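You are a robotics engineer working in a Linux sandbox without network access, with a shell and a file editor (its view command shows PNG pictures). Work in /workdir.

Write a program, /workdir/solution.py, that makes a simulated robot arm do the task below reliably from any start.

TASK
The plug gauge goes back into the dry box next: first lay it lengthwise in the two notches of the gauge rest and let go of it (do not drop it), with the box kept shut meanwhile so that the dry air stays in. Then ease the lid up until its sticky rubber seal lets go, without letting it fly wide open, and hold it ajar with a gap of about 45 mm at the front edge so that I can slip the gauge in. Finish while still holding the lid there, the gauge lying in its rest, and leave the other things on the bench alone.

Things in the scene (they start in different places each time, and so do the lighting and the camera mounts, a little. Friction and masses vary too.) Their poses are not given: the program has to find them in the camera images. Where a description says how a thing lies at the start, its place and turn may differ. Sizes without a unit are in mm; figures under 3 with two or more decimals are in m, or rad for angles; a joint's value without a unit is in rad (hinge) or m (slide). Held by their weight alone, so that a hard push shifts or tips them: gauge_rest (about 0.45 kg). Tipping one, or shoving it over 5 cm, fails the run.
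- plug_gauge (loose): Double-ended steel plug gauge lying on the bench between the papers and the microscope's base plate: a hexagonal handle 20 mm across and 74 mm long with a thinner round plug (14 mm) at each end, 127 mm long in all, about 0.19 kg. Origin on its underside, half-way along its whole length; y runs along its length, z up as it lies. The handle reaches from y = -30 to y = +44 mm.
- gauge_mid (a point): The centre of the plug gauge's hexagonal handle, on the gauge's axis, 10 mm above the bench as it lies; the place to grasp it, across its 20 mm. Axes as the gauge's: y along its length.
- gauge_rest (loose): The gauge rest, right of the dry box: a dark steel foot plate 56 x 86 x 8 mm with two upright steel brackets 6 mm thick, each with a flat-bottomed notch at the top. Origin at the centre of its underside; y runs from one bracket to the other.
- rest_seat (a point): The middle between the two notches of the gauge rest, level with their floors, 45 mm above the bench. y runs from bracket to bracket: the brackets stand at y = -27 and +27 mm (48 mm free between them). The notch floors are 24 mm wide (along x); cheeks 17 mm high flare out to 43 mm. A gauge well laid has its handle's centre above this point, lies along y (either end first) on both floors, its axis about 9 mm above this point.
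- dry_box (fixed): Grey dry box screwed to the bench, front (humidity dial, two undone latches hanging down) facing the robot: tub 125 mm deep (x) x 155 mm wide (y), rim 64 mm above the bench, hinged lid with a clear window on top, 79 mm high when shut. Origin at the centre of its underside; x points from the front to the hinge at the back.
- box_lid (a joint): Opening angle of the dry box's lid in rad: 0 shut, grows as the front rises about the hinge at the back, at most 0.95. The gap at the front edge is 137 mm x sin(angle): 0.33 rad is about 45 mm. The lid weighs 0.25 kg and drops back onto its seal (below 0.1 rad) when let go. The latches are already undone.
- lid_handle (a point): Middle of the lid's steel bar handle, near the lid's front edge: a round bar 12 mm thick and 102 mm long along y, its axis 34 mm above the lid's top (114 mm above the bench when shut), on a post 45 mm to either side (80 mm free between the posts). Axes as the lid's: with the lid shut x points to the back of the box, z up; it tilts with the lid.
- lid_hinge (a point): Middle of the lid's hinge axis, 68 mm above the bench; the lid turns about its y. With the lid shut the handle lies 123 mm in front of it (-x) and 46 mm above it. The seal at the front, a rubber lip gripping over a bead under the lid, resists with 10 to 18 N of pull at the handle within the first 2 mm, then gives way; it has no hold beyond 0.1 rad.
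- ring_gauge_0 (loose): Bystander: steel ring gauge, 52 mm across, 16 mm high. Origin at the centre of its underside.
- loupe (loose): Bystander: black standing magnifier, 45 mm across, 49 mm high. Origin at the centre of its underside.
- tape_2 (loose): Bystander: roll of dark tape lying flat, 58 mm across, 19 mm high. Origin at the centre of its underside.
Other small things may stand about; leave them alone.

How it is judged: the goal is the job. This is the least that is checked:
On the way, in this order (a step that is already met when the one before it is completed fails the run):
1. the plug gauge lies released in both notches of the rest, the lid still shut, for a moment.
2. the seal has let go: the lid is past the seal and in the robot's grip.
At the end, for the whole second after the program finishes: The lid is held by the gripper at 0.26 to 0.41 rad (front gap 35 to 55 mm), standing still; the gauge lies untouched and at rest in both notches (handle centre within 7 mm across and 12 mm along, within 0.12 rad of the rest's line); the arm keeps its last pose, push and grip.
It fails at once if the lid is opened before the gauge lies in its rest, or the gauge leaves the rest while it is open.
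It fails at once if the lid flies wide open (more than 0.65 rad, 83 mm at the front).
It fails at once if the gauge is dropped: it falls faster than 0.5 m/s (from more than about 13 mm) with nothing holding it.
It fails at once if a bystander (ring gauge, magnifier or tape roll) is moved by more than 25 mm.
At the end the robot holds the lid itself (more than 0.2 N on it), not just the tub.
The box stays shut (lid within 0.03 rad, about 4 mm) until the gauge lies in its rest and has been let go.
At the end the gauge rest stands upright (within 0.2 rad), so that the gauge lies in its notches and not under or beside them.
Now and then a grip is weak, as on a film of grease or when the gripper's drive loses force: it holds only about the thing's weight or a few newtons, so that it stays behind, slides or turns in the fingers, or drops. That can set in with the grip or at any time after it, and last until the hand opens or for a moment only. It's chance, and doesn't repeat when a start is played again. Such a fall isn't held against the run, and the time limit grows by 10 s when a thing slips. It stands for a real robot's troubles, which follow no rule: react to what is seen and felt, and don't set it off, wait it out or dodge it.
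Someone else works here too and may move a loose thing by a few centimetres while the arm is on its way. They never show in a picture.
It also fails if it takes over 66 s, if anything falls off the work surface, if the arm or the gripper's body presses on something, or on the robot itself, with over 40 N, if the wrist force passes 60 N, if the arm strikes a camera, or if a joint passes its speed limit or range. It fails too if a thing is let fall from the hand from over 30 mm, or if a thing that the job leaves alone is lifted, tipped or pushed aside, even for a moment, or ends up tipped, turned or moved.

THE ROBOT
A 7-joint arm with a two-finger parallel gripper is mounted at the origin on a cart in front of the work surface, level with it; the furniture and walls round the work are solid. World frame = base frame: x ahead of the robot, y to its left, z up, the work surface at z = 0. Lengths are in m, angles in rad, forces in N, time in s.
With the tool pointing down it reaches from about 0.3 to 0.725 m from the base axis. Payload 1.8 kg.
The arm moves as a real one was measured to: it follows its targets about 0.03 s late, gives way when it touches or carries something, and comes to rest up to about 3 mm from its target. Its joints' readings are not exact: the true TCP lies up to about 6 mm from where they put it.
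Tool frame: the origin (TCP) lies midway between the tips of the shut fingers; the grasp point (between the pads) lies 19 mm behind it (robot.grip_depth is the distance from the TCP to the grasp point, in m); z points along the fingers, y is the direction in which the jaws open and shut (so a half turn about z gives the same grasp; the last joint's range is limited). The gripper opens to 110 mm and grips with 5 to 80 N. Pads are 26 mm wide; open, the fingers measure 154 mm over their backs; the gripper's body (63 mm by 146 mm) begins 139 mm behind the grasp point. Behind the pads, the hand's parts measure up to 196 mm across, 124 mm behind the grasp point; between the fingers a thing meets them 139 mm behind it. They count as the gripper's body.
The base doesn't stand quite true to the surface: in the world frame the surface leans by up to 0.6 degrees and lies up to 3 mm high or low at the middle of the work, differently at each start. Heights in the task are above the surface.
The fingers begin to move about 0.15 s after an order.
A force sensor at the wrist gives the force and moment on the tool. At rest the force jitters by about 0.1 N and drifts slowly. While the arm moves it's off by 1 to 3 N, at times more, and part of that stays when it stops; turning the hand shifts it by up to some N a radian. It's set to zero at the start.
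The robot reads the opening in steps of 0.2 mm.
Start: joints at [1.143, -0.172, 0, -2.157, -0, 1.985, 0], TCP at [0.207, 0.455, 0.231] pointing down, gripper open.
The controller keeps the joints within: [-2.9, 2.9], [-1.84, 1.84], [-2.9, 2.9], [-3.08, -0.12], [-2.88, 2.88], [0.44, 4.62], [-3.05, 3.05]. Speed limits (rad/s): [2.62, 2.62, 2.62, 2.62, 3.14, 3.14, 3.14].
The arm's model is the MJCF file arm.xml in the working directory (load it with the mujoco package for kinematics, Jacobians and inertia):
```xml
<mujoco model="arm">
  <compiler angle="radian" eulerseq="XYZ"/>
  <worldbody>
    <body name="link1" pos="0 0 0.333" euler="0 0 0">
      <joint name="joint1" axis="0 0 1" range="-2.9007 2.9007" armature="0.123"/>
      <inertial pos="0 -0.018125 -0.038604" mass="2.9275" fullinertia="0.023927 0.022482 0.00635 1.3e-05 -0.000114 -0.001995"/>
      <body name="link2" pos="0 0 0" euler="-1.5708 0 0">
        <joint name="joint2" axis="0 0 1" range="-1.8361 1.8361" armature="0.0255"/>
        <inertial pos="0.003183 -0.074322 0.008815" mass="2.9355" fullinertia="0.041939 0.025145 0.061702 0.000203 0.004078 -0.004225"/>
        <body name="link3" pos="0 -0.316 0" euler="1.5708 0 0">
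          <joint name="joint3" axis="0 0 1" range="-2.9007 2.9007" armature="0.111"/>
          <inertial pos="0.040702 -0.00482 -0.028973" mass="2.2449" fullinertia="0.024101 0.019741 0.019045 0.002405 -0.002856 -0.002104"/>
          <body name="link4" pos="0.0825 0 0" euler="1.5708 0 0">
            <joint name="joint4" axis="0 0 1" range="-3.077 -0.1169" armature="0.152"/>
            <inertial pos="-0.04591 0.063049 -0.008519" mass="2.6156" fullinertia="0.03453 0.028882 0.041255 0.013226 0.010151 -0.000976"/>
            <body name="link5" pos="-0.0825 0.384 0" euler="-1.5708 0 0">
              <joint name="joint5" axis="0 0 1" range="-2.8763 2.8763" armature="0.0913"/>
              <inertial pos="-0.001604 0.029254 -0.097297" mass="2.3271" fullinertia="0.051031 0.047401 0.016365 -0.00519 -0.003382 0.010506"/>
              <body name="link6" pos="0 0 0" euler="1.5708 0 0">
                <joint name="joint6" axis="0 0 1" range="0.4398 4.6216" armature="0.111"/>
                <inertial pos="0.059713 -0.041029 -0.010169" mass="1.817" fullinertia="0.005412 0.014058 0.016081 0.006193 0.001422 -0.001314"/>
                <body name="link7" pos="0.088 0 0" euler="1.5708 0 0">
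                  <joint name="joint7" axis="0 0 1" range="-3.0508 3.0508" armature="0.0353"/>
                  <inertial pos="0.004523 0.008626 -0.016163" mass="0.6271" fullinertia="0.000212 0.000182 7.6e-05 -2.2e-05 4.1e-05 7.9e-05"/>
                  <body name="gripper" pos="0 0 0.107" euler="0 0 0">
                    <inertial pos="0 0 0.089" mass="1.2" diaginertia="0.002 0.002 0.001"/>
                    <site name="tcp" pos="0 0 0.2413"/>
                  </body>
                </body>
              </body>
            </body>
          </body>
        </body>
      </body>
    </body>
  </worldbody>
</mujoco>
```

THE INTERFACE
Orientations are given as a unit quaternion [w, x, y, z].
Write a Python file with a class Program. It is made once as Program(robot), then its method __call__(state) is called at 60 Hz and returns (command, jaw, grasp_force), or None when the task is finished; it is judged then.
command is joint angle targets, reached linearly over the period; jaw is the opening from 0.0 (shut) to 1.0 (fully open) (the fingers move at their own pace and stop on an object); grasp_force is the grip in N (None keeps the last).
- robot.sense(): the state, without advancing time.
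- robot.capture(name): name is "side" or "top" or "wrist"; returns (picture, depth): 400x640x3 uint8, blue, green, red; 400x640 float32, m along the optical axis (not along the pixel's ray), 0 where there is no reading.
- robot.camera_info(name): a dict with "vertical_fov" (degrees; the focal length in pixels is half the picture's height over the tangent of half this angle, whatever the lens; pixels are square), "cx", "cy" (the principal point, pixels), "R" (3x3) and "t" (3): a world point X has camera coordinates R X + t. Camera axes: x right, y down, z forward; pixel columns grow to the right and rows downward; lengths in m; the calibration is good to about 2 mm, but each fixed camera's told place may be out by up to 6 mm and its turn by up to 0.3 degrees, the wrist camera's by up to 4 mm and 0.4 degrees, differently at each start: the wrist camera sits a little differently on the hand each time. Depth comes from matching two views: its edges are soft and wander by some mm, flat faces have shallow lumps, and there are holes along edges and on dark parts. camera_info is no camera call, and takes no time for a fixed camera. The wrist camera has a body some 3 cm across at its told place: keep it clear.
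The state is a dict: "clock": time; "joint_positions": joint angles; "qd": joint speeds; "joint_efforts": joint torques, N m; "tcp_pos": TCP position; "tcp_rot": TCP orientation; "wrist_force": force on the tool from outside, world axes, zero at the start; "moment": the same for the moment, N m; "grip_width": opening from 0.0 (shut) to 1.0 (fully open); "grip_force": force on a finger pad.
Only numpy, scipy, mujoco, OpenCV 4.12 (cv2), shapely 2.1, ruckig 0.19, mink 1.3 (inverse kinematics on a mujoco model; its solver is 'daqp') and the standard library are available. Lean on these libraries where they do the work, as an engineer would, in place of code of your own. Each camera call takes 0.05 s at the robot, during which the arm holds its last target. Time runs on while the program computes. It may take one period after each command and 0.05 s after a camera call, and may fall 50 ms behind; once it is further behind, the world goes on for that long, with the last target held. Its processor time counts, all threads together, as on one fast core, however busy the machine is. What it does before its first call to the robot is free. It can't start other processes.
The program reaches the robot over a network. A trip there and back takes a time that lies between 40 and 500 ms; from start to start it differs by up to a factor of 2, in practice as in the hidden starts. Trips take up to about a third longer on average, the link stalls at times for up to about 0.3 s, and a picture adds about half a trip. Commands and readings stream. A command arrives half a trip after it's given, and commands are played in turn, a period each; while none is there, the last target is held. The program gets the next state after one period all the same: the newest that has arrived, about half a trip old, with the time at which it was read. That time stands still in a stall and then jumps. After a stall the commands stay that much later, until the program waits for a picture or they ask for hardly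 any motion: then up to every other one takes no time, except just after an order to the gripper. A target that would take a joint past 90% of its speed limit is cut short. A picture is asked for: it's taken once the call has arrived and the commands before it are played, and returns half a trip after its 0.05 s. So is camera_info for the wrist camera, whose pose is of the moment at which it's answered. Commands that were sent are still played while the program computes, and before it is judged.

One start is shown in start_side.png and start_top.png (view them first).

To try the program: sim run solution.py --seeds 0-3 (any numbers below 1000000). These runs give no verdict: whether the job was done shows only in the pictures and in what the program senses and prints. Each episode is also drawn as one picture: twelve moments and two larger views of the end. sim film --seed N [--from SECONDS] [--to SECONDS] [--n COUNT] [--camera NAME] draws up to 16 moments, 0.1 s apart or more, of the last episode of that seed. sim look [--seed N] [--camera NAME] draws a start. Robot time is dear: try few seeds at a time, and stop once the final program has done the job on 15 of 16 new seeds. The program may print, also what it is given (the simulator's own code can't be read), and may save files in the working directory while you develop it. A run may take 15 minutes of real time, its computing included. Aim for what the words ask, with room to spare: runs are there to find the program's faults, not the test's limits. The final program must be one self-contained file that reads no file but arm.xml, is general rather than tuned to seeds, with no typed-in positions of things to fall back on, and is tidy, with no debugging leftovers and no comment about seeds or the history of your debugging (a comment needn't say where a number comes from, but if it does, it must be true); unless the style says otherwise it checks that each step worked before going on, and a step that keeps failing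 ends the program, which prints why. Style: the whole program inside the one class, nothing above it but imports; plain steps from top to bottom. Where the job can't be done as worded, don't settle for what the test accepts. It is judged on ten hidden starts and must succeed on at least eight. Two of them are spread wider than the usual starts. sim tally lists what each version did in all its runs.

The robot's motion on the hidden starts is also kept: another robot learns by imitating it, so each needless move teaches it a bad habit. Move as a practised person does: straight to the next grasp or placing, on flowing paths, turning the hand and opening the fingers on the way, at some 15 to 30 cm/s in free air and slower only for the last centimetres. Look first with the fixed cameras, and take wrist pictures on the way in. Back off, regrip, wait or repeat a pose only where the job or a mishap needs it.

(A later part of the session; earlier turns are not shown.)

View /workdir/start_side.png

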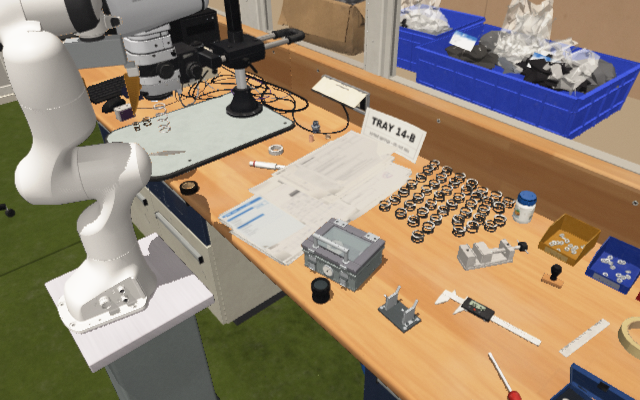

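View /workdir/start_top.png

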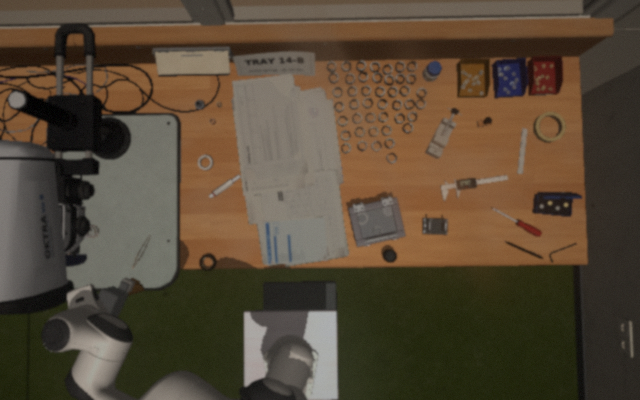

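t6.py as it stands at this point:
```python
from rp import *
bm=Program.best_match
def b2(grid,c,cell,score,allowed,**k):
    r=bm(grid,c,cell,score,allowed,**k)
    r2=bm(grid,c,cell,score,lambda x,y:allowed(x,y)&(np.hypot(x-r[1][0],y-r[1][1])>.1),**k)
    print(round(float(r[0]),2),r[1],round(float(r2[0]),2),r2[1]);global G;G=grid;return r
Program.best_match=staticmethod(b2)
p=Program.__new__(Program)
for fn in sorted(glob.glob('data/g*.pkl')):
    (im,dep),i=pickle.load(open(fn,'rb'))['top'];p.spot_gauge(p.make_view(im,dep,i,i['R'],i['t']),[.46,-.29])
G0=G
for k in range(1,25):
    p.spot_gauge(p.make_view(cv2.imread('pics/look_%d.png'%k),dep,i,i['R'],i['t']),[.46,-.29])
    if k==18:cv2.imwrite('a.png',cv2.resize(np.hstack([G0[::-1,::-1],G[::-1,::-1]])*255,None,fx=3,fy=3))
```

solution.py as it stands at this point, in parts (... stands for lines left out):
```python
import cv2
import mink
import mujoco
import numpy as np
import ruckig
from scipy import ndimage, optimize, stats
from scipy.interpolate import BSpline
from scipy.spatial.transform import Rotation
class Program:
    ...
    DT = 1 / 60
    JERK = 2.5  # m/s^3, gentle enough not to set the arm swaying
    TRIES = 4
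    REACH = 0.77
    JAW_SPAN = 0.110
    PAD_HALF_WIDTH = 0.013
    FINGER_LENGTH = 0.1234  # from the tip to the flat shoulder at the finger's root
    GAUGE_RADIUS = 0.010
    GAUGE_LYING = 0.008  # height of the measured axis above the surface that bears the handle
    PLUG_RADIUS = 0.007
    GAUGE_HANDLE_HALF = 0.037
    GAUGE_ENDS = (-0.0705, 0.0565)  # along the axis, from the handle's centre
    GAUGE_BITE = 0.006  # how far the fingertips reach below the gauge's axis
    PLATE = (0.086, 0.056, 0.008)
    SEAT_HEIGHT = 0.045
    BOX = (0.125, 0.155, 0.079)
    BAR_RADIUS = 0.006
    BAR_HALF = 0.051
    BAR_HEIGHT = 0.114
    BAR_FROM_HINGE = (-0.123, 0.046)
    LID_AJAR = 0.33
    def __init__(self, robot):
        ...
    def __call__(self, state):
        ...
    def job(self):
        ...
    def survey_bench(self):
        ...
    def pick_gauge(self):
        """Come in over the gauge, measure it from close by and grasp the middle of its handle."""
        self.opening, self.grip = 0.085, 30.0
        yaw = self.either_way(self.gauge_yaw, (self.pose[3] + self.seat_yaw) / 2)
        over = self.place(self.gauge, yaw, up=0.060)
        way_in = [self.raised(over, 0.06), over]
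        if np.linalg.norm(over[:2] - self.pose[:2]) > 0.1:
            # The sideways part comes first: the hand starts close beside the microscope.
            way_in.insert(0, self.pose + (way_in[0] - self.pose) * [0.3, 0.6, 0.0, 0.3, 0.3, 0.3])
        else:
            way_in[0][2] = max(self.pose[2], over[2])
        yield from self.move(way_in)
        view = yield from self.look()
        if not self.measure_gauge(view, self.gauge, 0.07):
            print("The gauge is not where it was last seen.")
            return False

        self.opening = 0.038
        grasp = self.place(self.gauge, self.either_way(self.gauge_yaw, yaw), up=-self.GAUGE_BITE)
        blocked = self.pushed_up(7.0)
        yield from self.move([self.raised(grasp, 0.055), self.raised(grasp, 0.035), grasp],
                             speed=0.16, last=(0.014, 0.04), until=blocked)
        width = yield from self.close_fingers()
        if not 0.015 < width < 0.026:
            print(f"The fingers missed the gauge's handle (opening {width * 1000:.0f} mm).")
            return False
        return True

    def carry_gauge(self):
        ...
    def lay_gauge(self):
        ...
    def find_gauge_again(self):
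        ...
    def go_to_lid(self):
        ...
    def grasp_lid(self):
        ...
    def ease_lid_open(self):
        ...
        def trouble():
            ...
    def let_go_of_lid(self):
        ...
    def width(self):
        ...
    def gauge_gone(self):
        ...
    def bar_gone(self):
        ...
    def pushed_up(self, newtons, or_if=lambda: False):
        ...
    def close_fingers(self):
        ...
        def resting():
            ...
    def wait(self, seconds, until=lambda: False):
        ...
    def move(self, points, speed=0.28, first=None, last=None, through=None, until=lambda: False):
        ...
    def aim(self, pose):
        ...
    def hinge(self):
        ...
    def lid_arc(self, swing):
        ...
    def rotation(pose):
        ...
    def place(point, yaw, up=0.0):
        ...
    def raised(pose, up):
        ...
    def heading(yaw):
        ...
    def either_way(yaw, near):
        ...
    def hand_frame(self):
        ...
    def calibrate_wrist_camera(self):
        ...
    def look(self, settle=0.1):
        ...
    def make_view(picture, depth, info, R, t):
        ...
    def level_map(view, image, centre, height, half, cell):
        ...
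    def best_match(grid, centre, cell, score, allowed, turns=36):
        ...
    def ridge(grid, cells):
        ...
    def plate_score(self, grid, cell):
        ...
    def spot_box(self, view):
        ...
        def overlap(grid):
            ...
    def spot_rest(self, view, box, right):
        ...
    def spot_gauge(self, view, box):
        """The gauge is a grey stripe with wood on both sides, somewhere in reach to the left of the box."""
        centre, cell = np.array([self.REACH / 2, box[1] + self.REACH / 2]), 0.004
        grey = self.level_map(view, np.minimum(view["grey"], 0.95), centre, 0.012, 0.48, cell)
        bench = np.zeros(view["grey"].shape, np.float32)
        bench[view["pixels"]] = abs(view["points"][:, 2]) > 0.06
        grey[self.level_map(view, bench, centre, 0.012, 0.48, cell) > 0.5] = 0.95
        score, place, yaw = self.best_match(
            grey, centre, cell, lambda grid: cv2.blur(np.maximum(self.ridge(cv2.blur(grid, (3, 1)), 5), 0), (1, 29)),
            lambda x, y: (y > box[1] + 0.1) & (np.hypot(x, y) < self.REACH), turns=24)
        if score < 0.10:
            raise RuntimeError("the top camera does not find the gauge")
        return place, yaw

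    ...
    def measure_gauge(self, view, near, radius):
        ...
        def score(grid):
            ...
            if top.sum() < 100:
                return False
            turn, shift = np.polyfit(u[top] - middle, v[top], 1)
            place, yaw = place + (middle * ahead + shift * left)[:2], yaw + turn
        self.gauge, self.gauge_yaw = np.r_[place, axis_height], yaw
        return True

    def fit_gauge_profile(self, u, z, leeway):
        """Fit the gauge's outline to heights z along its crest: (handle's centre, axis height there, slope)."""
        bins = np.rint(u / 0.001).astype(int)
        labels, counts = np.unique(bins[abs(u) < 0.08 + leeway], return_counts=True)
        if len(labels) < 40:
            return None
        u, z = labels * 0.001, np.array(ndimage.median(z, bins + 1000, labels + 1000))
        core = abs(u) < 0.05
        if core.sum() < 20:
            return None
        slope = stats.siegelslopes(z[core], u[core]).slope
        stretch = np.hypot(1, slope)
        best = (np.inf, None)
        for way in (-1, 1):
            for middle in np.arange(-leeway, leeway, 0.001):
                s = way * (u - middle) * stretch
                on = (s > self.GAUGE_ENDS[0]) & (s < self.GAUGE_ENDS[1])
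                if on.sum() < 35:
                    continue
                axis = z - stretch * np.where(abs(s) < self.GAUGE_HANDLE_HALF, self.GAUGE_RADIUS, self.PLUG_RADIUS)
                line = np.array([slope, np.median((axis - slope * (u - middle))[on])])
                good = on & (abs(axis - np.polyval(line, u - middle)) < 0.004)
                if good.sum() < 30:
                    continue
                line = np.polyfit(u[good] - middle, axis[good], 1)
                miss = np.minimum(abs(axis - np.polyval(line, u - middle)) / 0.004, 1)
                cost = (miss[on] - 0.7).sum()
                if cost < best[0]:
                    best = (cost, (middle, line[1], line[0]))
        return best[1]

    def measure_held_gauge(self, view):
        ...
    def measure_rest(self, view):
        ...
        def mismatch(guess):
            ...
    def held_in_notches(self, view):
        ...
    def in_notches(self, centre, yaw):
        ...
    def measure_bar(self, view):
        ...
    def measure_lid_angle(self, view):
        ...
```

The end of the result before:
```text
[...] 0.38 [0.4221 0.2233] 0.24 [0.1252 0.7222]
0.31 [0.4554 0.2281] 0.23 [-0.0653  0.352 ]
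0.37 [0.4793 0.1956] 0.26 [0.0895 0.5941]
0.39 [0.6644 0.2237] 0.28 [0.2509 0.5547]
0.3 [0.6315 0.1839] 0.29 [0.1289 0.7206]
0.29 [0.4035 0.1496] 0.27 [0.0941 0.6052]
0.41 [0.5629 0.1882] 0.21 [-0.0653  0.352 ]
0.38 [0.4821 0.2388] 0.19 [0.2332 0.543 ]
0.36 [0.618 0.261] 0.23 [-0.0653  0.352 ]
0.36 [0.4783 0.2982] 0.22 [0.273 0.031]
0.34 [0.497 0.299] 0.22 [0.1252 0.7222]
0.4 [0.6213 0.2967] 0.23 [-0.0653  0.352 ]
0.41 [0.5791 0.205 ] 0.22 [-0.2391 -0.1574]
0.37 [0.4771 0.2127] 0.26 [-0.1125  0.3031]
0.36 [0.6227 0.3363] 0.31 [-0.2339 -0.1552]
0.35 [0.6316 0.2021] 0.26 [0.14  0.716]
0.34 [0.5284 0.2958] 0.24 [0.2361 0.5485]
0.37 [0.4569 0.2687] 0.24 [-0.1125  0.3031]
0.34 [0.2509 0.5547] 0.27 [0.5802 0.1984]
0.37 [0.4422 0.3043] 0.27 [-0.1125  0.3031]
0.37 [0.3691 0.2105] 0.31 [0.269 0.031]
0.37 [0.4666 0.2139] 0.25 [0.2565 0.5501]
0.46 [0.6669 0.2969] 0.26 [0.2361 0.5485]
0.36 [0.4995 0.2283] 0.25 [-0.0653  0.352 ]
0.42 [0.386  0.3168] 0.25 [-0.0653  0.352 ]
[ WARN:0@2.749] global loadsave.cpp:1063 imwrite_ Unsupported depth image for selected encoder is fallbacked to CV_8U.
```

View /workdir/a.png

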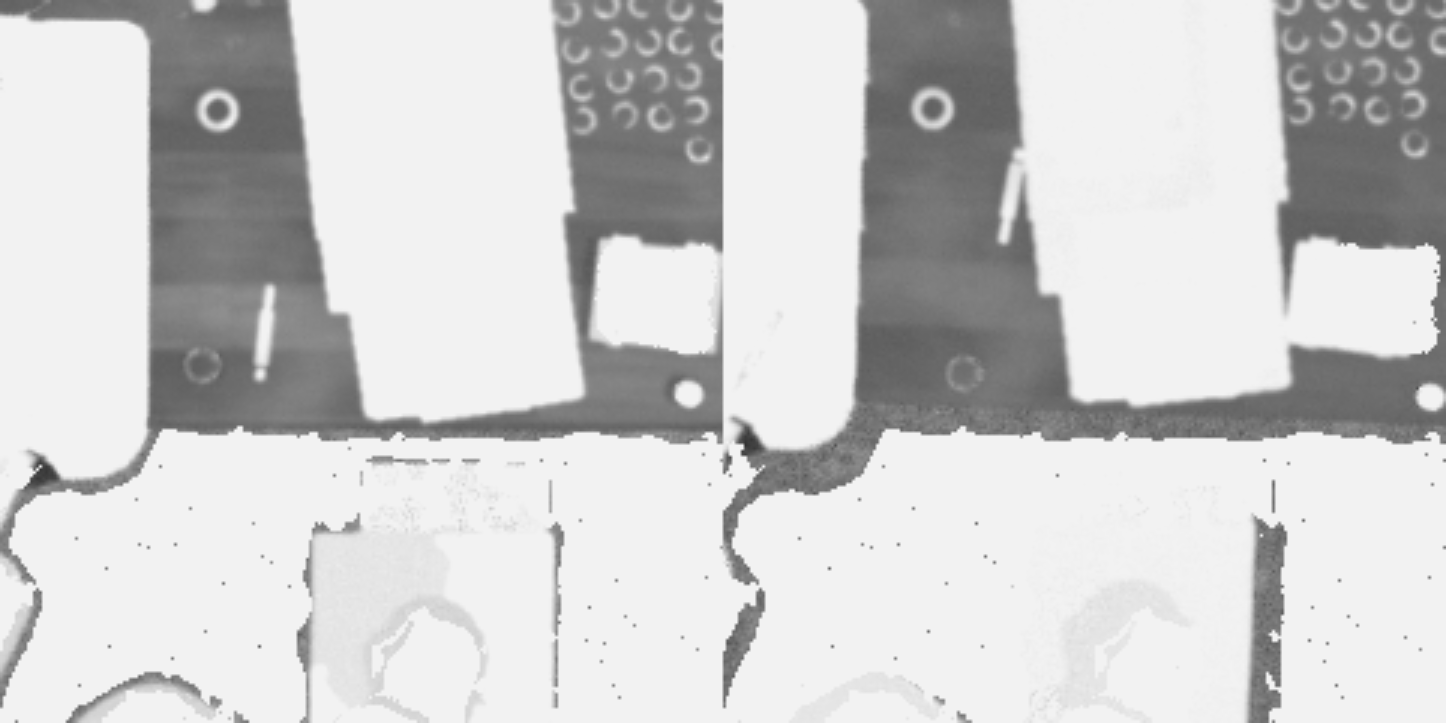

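```bash
cd /workdir; python - <<'E'
s=open('solution.py').read()
def rep(a,b):
    global s
    assert s.count(a)==1,(a,s.count(a)); s=s.replace(a,b)
rep('''        grey = self.level_map(view, np.minimum(view["grey"], 0.95), centre, 0.012, 0.48, cell)
        bench = np.zeros(view["grey"].shape, np.float32)
        bench[view["pixels"]] = abs(view["points"][:, 2]) > 0.06
        grey[self.level_map(view, bench, centre, 0.012, 0.48, cell) > 0.5] = 0.95
''','''        bench = np.zeros(view["grey"].shape, np.uint8)
        bench[view["pixels"]] = abs(view["points"][:, 2]) < 0.06
        bench = cv2.morphologyEx(cv2.morphologyEx(bench, cv2.MORPH_CLOSE, np.ones((5, 5))), cv2.MORPH_OPEN, np.ones((21, 21)))
        grey = self.level_map(view, np.where(bench, np.minimum(view["grey"], 0.95), 0.95), centre, 0.012, 0.48, cell)
''')
rep("        self.opening = 0.038\n","        self.opening = np.clip(2 * (self.room_beside_gauge(view) - 0.009), 0.027, 0.040)\n")
rep('''    def fit_gauge_profile''','''    def room_beside_gauge(self, view):
        """Distance from the gauge's axis to the nearest thing that stands where a finger goes down."""
        axes = np.c_[self.heading(self.gauge_yaw), self.heading(self.gauge_yaw + np.pi / 2), [0, 0, 1]]
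        u, v, z = ((view["points"] - self.gauge) @ axes).T
        sides = np.sort(abs(v[(abs(u) < self.PAD_HALF_WIDTH + 0.004) & (abs(v) > 0.0145) & (z > -0.001)]))
        return sides[10] if len(sides) > 10 else np.inf

    def fit_gauge_profile''')
open('solution.py','w').write(s)
E
python t6.py 2>&1 | awk '{printf "%s | ", $0} NR%3==0{print ""}'; cat solution.py wrap.py > dev.py; sim run dev.py --seeds 3,11,20,27,28,29
```

```text
[ WARN:0@3.151] global loadsave.cpp:1063 imwrite_ Unsupported depth image for selected encoder is fallbacked to CV_8U. | 0.41 [0.577 0.315] 0.15 [0.679 0.327] | 0.37 [0.4501 0.2719] 0.09 [0.6933 0.2845] | 
0.36 [0.5305 0.2245] 0.08 [0.629 0.295] | 0.39 [0.5053 0.2123] 0.09 [0.685 0.243] | 0.43 [0.6284 0.254 ] 0.1 [0.693 0.331] | 
0.38 [0.4221 0.2233] 0.11 [0.721 0.267] | 0.31 [0.4554 0.2281] 0.09 [ 0.748 -0.18 ] | 0.37 [0.4793 0.1956] 0.09 [0.729 0.247] | 
0.39 [0.6644 0.2237] 0.08 [0.2931 0.5678] | 0.3 [0.6315 0.1839] 0.09 [0.645 0.307] | 0.29 [0.4035 0.1496] 0.08 [0.6857 0.3298] | 
0.41 [0.5629 0.1882] 0.1 [0.681 0.275] | 0.38 [0.4821 0.2388] 0.1 [0.681 0.267] | 0.36 [0.618 0.261] 0.08 [0.6819 0.3532] | 
0.36 [0.4783 0.2982] 0.08 [0.693 0.271] | 0.34 [0.497 0.299] 0.08 [0.501 0.199] | 0.4 [0.6213 0.2967] 0.09 [0.7029 0.2144] | 
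0.41 [0.5791 0.205 ] 0.15 [0.6747 0.2347] | 0.37 [0.4771 0.2127] 0.1 [0.693 0.239] | 0.36 [0.6227 0.3363] 0.09 [-0.015 -0.133] | 
0.35 [0.6316 0.2021] 0.1 [0.7188 0.259 ] | 0.34 [0.5284 0.2958] 0.08 [0.649 0.239] | 0.37 [0.4569 0.2687] 0.09 [0.697 0.251] | 
0.27 [0.5802 0.1984] 0.13 [0.2915 0.5715] | 0.37 [0.4422 0.3043] 0.1 [0.455  0.2048] | 0.37 [0.3691 0.2105] 0.08 [0.6864 0.2973] | 
0.37 [0.4666 0.2139] 0.11 [0.3165 0.554 ] | 0.46 [0.6669 0.2969] 0.09 [0.7354 0.2218] | 0.36 [0.4995 0.2283] 0.1 [0.713 0.287] | 
0.42 [0.386  0.3168] 0.1 [0.677 0.207] | seed 3: ran (18.34 s, 0.44 s of it while the program computed)
  peaks (forces smoothed over 0.04 s; joint_speed as a share of its limit): {'wrist_N': 10.79, 'joint_speed': 0.35}; upsets: ['plug_gauge was moved 25 mm at 1.1 s']
  printed:
    0.00 survey_bench None [0.4501 0.2707 0.008 ] 0.92 [ 0.4463 -0.476   0.045 ] -1.92 [ 0.4042 -0.294   0.114 ] -1.52
    2.54 measure_gauge True [0.4307 0.2949 0.0062] 0.919
    8.66 measure_rest True [ 0.4502 -0.4706  0.0418] -1.879
    8.66 measure_held_gauge (array([ 0.003,  0.   , -0.007]), np.float64(0.0036398136535701025)) w 18.7 [-0.2  0.1 -2.6]
    10.63 measure_held_gauge (array([ 0.002,  0.   , -0.007]), np.float64(-0.002742072723079634)) w 18.7 [-1.2  0.8  2.9]
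    10.63 measure_rest True [ 0.4499 -0.4701  0.0417] -1.871
       in_notches True [-1.3 -0.1  8.3] -0.008
    11.28 measure_rest True [ 0.4501 -0.4702  0.0419] -1.881
    11.28 measure_gauge True [ 0.4489 -0.4709  0.05  ] 1.274
       in_notches True [ 1.  -0.9  8.1] 0.013
    13.25 measure_bar True [ 0.4074 -0.2873  0.1096] -1.51
    16.94 measure_lid_angle 0.324949120357202 w 8.0 [-1.5 -1.  -1. ]
    The gauge lies in its rest and the lid is held 44 mm ajar.
    data/r1896.pkl
seed 11: ran (18.46 s, 0.34 s of it while the program computed)
  peaks (forces smoothed over 0.04 s; joint_speed as a share of its limit): {'wrist_N': 10.92, 'joint_speed': 0.39}
  printed:
    0.00 survey_bench None [0.4792 0.1916 0.008 ] 0.52 [ 0.4241 -0.5149  0.045 ] -1.92 [ 0.3828 -0.3121  0.114 ] -1.83
    2.83 measure_gauge True [0.4808 0.1927 0.0042] 0.523
    8.88 measure_rest True [ 0.4339 -0.5137  0.0442] -1.909
    8.88 measure_held_gauge (array([ 0.002 ,  0.    , -0.0071]), np.float64(0.00015557219245315262)) w 18.7 [ 0.   0.2 -1.7]
    10.80 measure_held_gauge (array([ 0.002 ,  0.    , -0.0072]), np.float64(0.003326366372943556)) w 18.7 [-0.6  1.1  3.4]
    10.80 measure_rest True [ 0.4346 -0.5136  0.0442] -1.91
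       in_notches True [-0.2 -1.   8.1] 0.001
    11.34 measure_rest True [ 0.4347 -0.5136  0.0444] -1.908
    11.34 measure_gauge True [ 0.4334 -0.5131  0.0524] 1.241
       in_notches True [-0.  -1.4  8. ] 0.007
    13.47 measure_bar True [ 0.3934 -0.3111  0.1104] -1.8
    17.13 measure_lid_angle 0.3315236806424843 w 8.0 [-1.1 -0.3 -0.8]
    The gauge lies in its rest and the lid is held 45 mm ajar.
    data/r1897.pkl
seed 20: ran (18.82 s, 0.22 s of it while the program computed)
  peaks (forces smoothed over 0.04 s; joint_speed as a share of its limit): {'wrist_N': 9.91, 'joint_speed': 0.4}; upsets: ['plug_gauge was moved 26 mm at 1.7 s']
  printed:
    0.00 survey_bench None [0.6128 0.2714 0.008 ] 2.88 [ 0.4471 -0.538   0.045 ] -1.13 [ 0.395 -0.33   0.114] -1.57
    3.22 measure_gauge True [0.6004 0.2985 0.0094] 2.923
    9.23 measure_rest True [ 0.4512 -0.5273  0.051 ] -1.101
    9.23 measure_held_gauge (array([ 0.003 ,  0.    , -0.0062]), np.float64(0.007074310665627145)) w 18.7 [ 0.4 -0.6 -2.1]
    11.25 measure_held_gauge (array([ 0.003 ,  0.    , -0.0064]), np.float64(0.007318607872840401)) w 18.7 [-0.4  0.1  3.3]
    11.25 measure_rest True [ 0.4519 -0.5275  0.0506] -1.103
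       in_notches True [-1.5 -0.6  7.6] 0.002
    11.78 measure_rest True [ 0.4519 -0.5278  0.0508] -1.092
    11.78 measure_gauge True [ 0.45   -0.5255  0.0583] 2.039
       in_notches True [-3.  -0.6  7.4] -0.01
    13.85 measure_bar True [ 0.3994 -0.3221  0.1162] -1.54
    17.50 measure_lid_angle 0.3207923209884801 w 8.0 [-0.8 -0.6 -0.4]
    The gauge lies in its rest and the lid is held 43 mm ajar.
    data/r1895.pkl
seed 27: ran (18.82 s, 0.4 s of it while the program computed)
  peaks (forces smoothed over 0.04 s; joint_speed as a share of its limit): {'wrist_N': 11.09, 'joint_speed': 0.37}; upsets: ['plug_gauge was moved 32 mm at 1.8 s']
  printed:
    0.00 survey_bench None [0.549 0.182 0.008] 0.0 [ 0.4708 -0.461   0.045 ] -1.83 [ 0.4076 -0.2733  0.114 ] -1.68
    3.23 measure_gauge True [0.5596 0.2002 0.0124] 3.026
    8.93 measure_rest True [ 0.4682 -0.4567  0.0456] -1.839
    8.93 measure_held_gauge (array([-0.001 ,  0.    , -0.0063]), np.float64(0.01766775930678167)) w 18.7 [-0.3  0.4 -2.2]
    11.03 measure_held_gauge (array([ 0.    ,  0.    , -0.0065]), np.float64(0.00507555358410226)) w 18.7 [-1.2  1.1  3.6]
    11.03 measure_rest True [ 0.4678 -0.4563  0.045 ] -1.834
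       in_notches True [0.5 0.2 8.1] -0.005
    11.65 measure_rest True [ 0.468  -0.4565  0.0452] -1.838
    11.65 measure_gauge True [ 0.4675 -0.4564  0.0532] 1.298
       in_notches True [ 0.  -0.5  8.1] -0.005
    13.78 measure_bar True [ 0.4064 -0.2709  0.1131] -1.638
    17.48 measure_lid_angle 0.32808225788707246 w 8.0 [-1.7 -0.8 -0.6]
    The gauge lies in its rest and the lid is held 44 mm ajar.
    data/r1900.pkl
seed 28: ran (18.79 s, 0.39 s of it while the program computed)
  peaks (forces smoothed over 0.04 s; joint_speed as a share of its limit): {'wrist_N': 10.26, 'joint_speed': 0.36}
  printed:
    0.00 survey_bench None [0.4397 0.2844 0.008 ] 1.7 [ 0.493  -0.4559  0.045 ] -1.13 [ 0.5096 -0.2255  0.114 ] -1.78
    3.25 measure_gauge True [0.4385 0.2823 0.0116] 1.658
    8.79 measure_rest True [ 0.4964 -0.4658  0.0495] -1.131
    8.79 measure_held_gauge (array([-0.002 ,  0.    , -0.0065]), np.float64(-6.741327290087075e-05)) w 18.7 [-0.1  0.  -1.6]
    10.92 measure_held_gauge (array([-0.002 ,  0.    , -0.0066]), np.float64(0.009021404500664267)) w 18.7 [-0.8  0.6  4. ]
    10.92 measure_rest True [ 0.497  -0.4651  0.0492] -1.136
       in_notches True [-0.3 -1.3  7.6] 0.005
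    11.53 measure_rest True [ 0.497  -0.4651  0.0494] -1.134
    11.53 measure_gauge True [ 0.4953 -0.4659  0.0568] 2.01
       in_notches True [-0.  -1.8  7.4] 0.002
    13.80 measure_bar True [ 0.5123 -0.2285  0.1169] -1.799
    17.46 measure_lid_angle 0.326635214925443 w 8.0 [-0.9 -0.5 -0.9]
    The gauge lies in its rest and the lid is held 44 mm ajar.
    data/r1927.pkl
seed 29: ran (18.8 s, 0.38 s of it while the program computed)
  peaks (forces smoothed over 0.04 s; joint_speed as a share of its limit): {'wrist_N': 11.24, 'joint_speed': 0.34}
  printed:
    0.00 survey_bench None [0.3727 0.2086 0.008 ] 2.09 [ 0.3745 -0.4706  0.045 ] -1.66 [ 0.3296 -0.2559  0.114 ] -1.68
    3.14 measure_gauge True [0.3822 0.2043 0.0073] 2.149
    8.52 measure_rest True [ 0.3802 -0.4719  0.0529] -1.662
    8.52 measure_held_gauge (array([-0.001 ,  0.    , -0.0059]), np.float64(0.01245716114160181)) w 18.7 [-0.5 -0.4 -2.2]
    10.92 measure_held_gauge (array([ 0.    ,  0.    , -0.0062]), np.float64(0.016740149512917774)) w 18.7 [-1.4  0.8  7.4]
    10.92 measure_rest True [ 0.3803 -0.4719  0.0522] -1.663
       in_notches True [ 0.4 -0.6  7.1] 0.001
    11.57 measure_rest True [ 0.3803 -0.4724  0.053 ] -1.657
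    11.57 measure_gauge True [ 0.3796 -0.4713  0.0599] 1.485
       in_notches True [-1.  -0.8  6.9] 0.001
    13.78 measure_bar True [ 0.3334 -0.2564  0.1168] -1.664
    17.46 measure_lid_angle 0.32799923994217806 w 8.0 [-1.  -1.1 -1.3]
    The gauge lies in its rest and the lid is held 44 mm ajar.
    data/r1930.pkl
seed 3 drawn, picture: /workdir/pics/film_25_3.png
seed 11 drawn, picture: /workdir/pics/film_25_11.png
seed 20 drawn, picture: /workdir/pics/film_25_20.png
seed 27 drawn, picture: /workdir/pics/film_25_27.png
seed 28 drawn, picture: /workdir/pics/film_25_28.png
seed 29 drawn, picture: /workdir/pics/film_25_29.png
6 run
```

```bash
cd /workdir; cat > fault.py <<'E'

Logged = Program
class Program(Logged):
    n = 0; done = False
    def __call__(s, st):
        out = super().__call__(st)
        if out is None: return None
        q, j, f = out
        if not s.done and not s.n and s.opening == 0 and eval(WHEN): s.n = 1; print('FAULT at', st['clock'], s.pose)
        if s.n and not s.done:
            s.n += 1
            if KIND == 'drop':
                j = 0.24
                if s.n > 14: s.done = True
            else:
                f = 5.0
                if s.opening > 0: s.done = True
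        return q, j, f
E
mk(){ (cat solution.py wrap.py; echo "KIND='$2'; WHEN='$3'"; cat fault.py) > $1; }
mk f1.py drop 's.pose[2]>.02'; mk f2.py drop 's.pose[1]<.08'; mk f3.py drop 's.pose[1]<-.2'; mk f4.py drop 's.pose[1]<-.39'; mk f5.py weak 's.grip>50'
i=0; for f in f1 f2 f3 f4 f5; do i=$((i+1)); sim run $f.py --seeds $((40+i)) | grep -v "drawn\|run$"; done
```

```text
seed 41: ran (23.72 s, 0.75 s of it while the program computed)
  peaks (forces smoothed over 0.04 s; joint_speed as a share of its limit): {'wrist_N': 10.55, 'joint_speed': 0.37}; upsets: ['plug_gauge was moved 15 mm at 1.3 s']
  printed:
    0.00 survey_bench None [0.4193 0.1844 0.008 ] 1.18 [ 0.435  -0.4866  0.045 ] -1.48 [ 0.3961 -0.2816  0.114 ] -1.41
    2.72 measure_gauge True [0.4298 0.1806 0.0073] 1.231
    FAULT at 4.975 [0.4298 0.1798 0.0216 1.2277 0.     0.    ]
    The gauge slipped out of the fingers.
    6.79 measure_gauge True [0.4311 0.1763 0.0066] 0.837
    8.47 measure_gauge True [0.4303 0.1786 0.0089] 0.824
    14.07 measure_rest True [ 0.4436 -0.4894  0.0513] -1.464
    14.07 measure_held_gauge (array([ 0.002,  0.   , -0.007]), np.float64(-0.013096973387281993)) w 16.0 [-0.2 -0.1 -2. ]
    16.02 measure_held_gauge (array([ 0.002 ,  0.    , -0.0071]), np.float64(0.009301386878045223)) w 16.0 [-0.6  0.9  4.6]
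    16.02 measure_rest True [ 0.4443 -0.4895  0.0516] -1.46
       in_notches True [-0.9 -0.9  9.6] -0.004
    16.63 measure_rest True [ 0.4444 -0.4896  0.0519] -1.46
    16.63 measure_gauge True [ 0.4431 -0.4888  0.0612] 1.677
       in_notches True [-1.  -1.2  9.3] -0.004
    18.76 measure_bar True [ 0.4074 -0.2807  0.1175] -1.394
    22.39 measure_lid_angle 0.32628327712204575 w 8.0 [-0.5 -0.5 -1.3]
    The gauge lies in its rest and the lid is held 44 mm ajar.
    data/r2013.pkl
seed 42: ran (23.45 s, 0.72 s of it while the program computed)
  peaks (forces smoothed over 0.04 s; joint_speed as a share of its limit): {'wrist_N': 10.62, 'joint_speed': 0.32}
  printed:
    0.00 survey_bench None [0.413  0.2205 0.008 ] 1.96 [ 0.4604 -0.4866  0.045 ] -1.31 [ 0.4673 -0.3117  0.114 ] -1.47
    3.08 measure_gauge True [0.414  0.2165 0.0131] 1.975
    FAULT at 5.9667 [ 0.4214  0.0759  0.1714 -1.1966  0.      0.    ]
    The gauge slipped out of the fingers.
    7.60 measure_gauge True [ 0.4168 -0.0302  0.0216] 2.311
    9.25 measure_gauge True [ 0.4183 -0.0273  0.0227] 2.315
    13.82 measure_rest True [ 0.4626 -0.4842  0.0474] -1.286
    13.82 measure_held_gauge (array([ 0.    ,  0.    , -0.0063]), np.float64(0.006035645072479493)) w 18.7 [ 0.   0.1 -2.1]
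    15.84 measure_held_gauge (array([ 0.001 ,  0.    , -0.0065]), np.float64(0.0032274768940572574)) w 18.7 [-0.5  0.3  2.8]
    15.84 measure_rest True [ 0.463  -0.4832  0.047 ] -1.288
       in_notches True [ 1.1 -1.3  8. ] 0.002
    16.34 measure_rest True [ 0.4631 -0.4836  0.0471] -1.283
    16.34 measure_gauge True [ 0.4612 -0.483   0.055 ] 1.854
       in_notches True [-1.  -1.6  7.9] -0.004
    18.33 measure_bar True [ 0.4695 -0.3021  0.1156] -1.452
    22.07 measure_lid_angle 0.3256086631152809 w 8.0 [-0.9 -1.2 -1.2]
    The gauge lies in its rest and the lid is held 44 mm ajar.
    data/r2033.pkl
seed 43: ran (25.66 s, 1.43 s of it while the program computed)
  peaks (forces smoothed over 0.04 s; joint_speed as a share of its limit): {'wrist_N': 4.46, 'joint_speed': 0.37}
  printed:
    0.00 survey_bench None [0.497  0.2385 0.008 ] 1.31 [ 0.508  -0.4661  0.045 ] -1.75 [ 0.4677 -0.2977  0.114 ] -1.36
    3.61 measure_gauge True [0.4962 0.2294 0.0096] 1.335
    FAULT at 7.6417 [ 0.5092 -0.2021  0.1774 -1.766   0.      0.    ]
    The gauge slipped out of the fingers.
    9.28 measure_gauge True [ 0.508  -0.2843  0.0865] 1.382
    10.85 measure_gauge False [ 0.508  -0.2843  0.0865] 1.382
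    The gauge is not where it was last seen.
    11.70 measure_gauge False [ 0.508  -0.2843  0.0865] 1.382
    13.22 measure_gauge False [ 0.508  -0.2843  0.0865] 1.382
    14.79 measure_gauge True [ 0.5089 -0.2845  0.087 ] 1.395
    16.37 measure_gauge False [ 0.5089 -0.2845  0.087 ] 1.395
    The gauge is not where it was last seen.
    17.22 measure_gauge False [ 0.5089 -0.2845  0.087 ] 1.395
    18.75 measure_gauge True [ 0.4644 -0.2659  0.0967] 1.745
    20.28 measure_gauge False [ 0.4644 -0.2659  0.0967] 1.745
    The gauge is not where it was last seen.
    21.14 measure_gauge False [ 0.4644 -0.2659  0.0967] 1.745
    22.70 measure_gauge False [ 0.4644 -0.2659  0.0967] 1.745
    24.23 measure_gauge False [ 0.4644 -0.2659  0.0967] 1.745
    Stopped: the gauge is nowhere to be seen.
    data/r2054.pkl
seed 44: ran (15.92 s, 0.46 s of it while the program computed)
  peaks (forces smoothed over 0.04 s; joint_speed as a share of its limit): {'wrist_N': 14.83, 'joint_speed': 0.29}
  printed:
    0.00 survey_bench None [0.6147 0.2238 0.008 ] 2.23 [ 0.4425 -0.472   0.045 ] -1.75 [ 0.4005 -0.3164  0.114 ] -1.31
    3.37 measure_gauge True [0.6102 0.2268 0.0047] 2.182
    FAULT at 8.3333 [ 0.4589 -0.3927  0.1519 -1.7033  0.      0.    ]
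    The gauge slipped out of the fingers.
    9.96 measure_gauge True [ 0.4397 -0.4483  0.0597] 1.325
    11.05 measure_gauge True [ 0.4392 -0.4482  0.0597] 1.322
    14.52 measure_rest False [ 0.4425 -0.472   0.045 ] -1.745
    Stopped: the wrist camera does not find the gauge rest.
    data/r2074.pkl
seed 45: ran (22.73 s, 0.55 s of it while the program computed)
  peaks (forces smoothed over 0.04 s; joint_speed as a share of its limit): {'wrist_N': 10.57, 'joint_speed': 0.35}
  printed:
    0.00 survey_bench None [0.4159 0.1771 0.008 ] 0.52 [ 0.4336 -0.4853  0.045 ] -1.48 [ 0.3985 -0.3019  0.114 ] -1.36
    2.88 measure_gauge True [0.4166 0.1865 0.0109] 0.572
    8.47 measure_rest True [ 0.4296 -0.4793  0.0489] -1.473
    8.47 measure_held_gauge (array([ 0.001 ,  0.    , -0.0068]), np.float64(-0.003782283796556612)) w 18.7 [-0.2 -0.3 -2.2]
    10.56 measure_held_gauge (array([ 0.   ,  0.   , -0.007]), np.float64(0.006734222160228609)) w 18.7 [-0.8  0.4  3.8]
    10.56 measure_rest True [ 0.4304 -0.4788  0.0487] -1.474
       in_notches True [-1.3 -1.1  8. ] 0.002
    11.22 measure_rest True [ 0.4303 -0.4788  0.0488] -1.467
    11.22 measure_gauge True [ 0.4288 -0.4779  0.0567] 1.672
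       in_notches True [-1.  -1.4  7.9] -0.002
    13.29 measure_bar True [ 0.3933 -0.2928  0.1166] -1.398
    FAULT at 14.225 [ 0.3933 -0.2928  0.0977 -1.3975  0.      0.    ]
    The lid's handle slipped in the fingers or would not come.
    17.40 measure_bar True [ 0.3949 -0.2933  0.1167] -1.392
    21.32 measure_lid_angle 0.3234204084523621 w 8.0 [-1.7 -1.7 -1. ]
    The gauge lies in its rest and the lid is held 44 mm ajar.
    data/r2094.pkl
```

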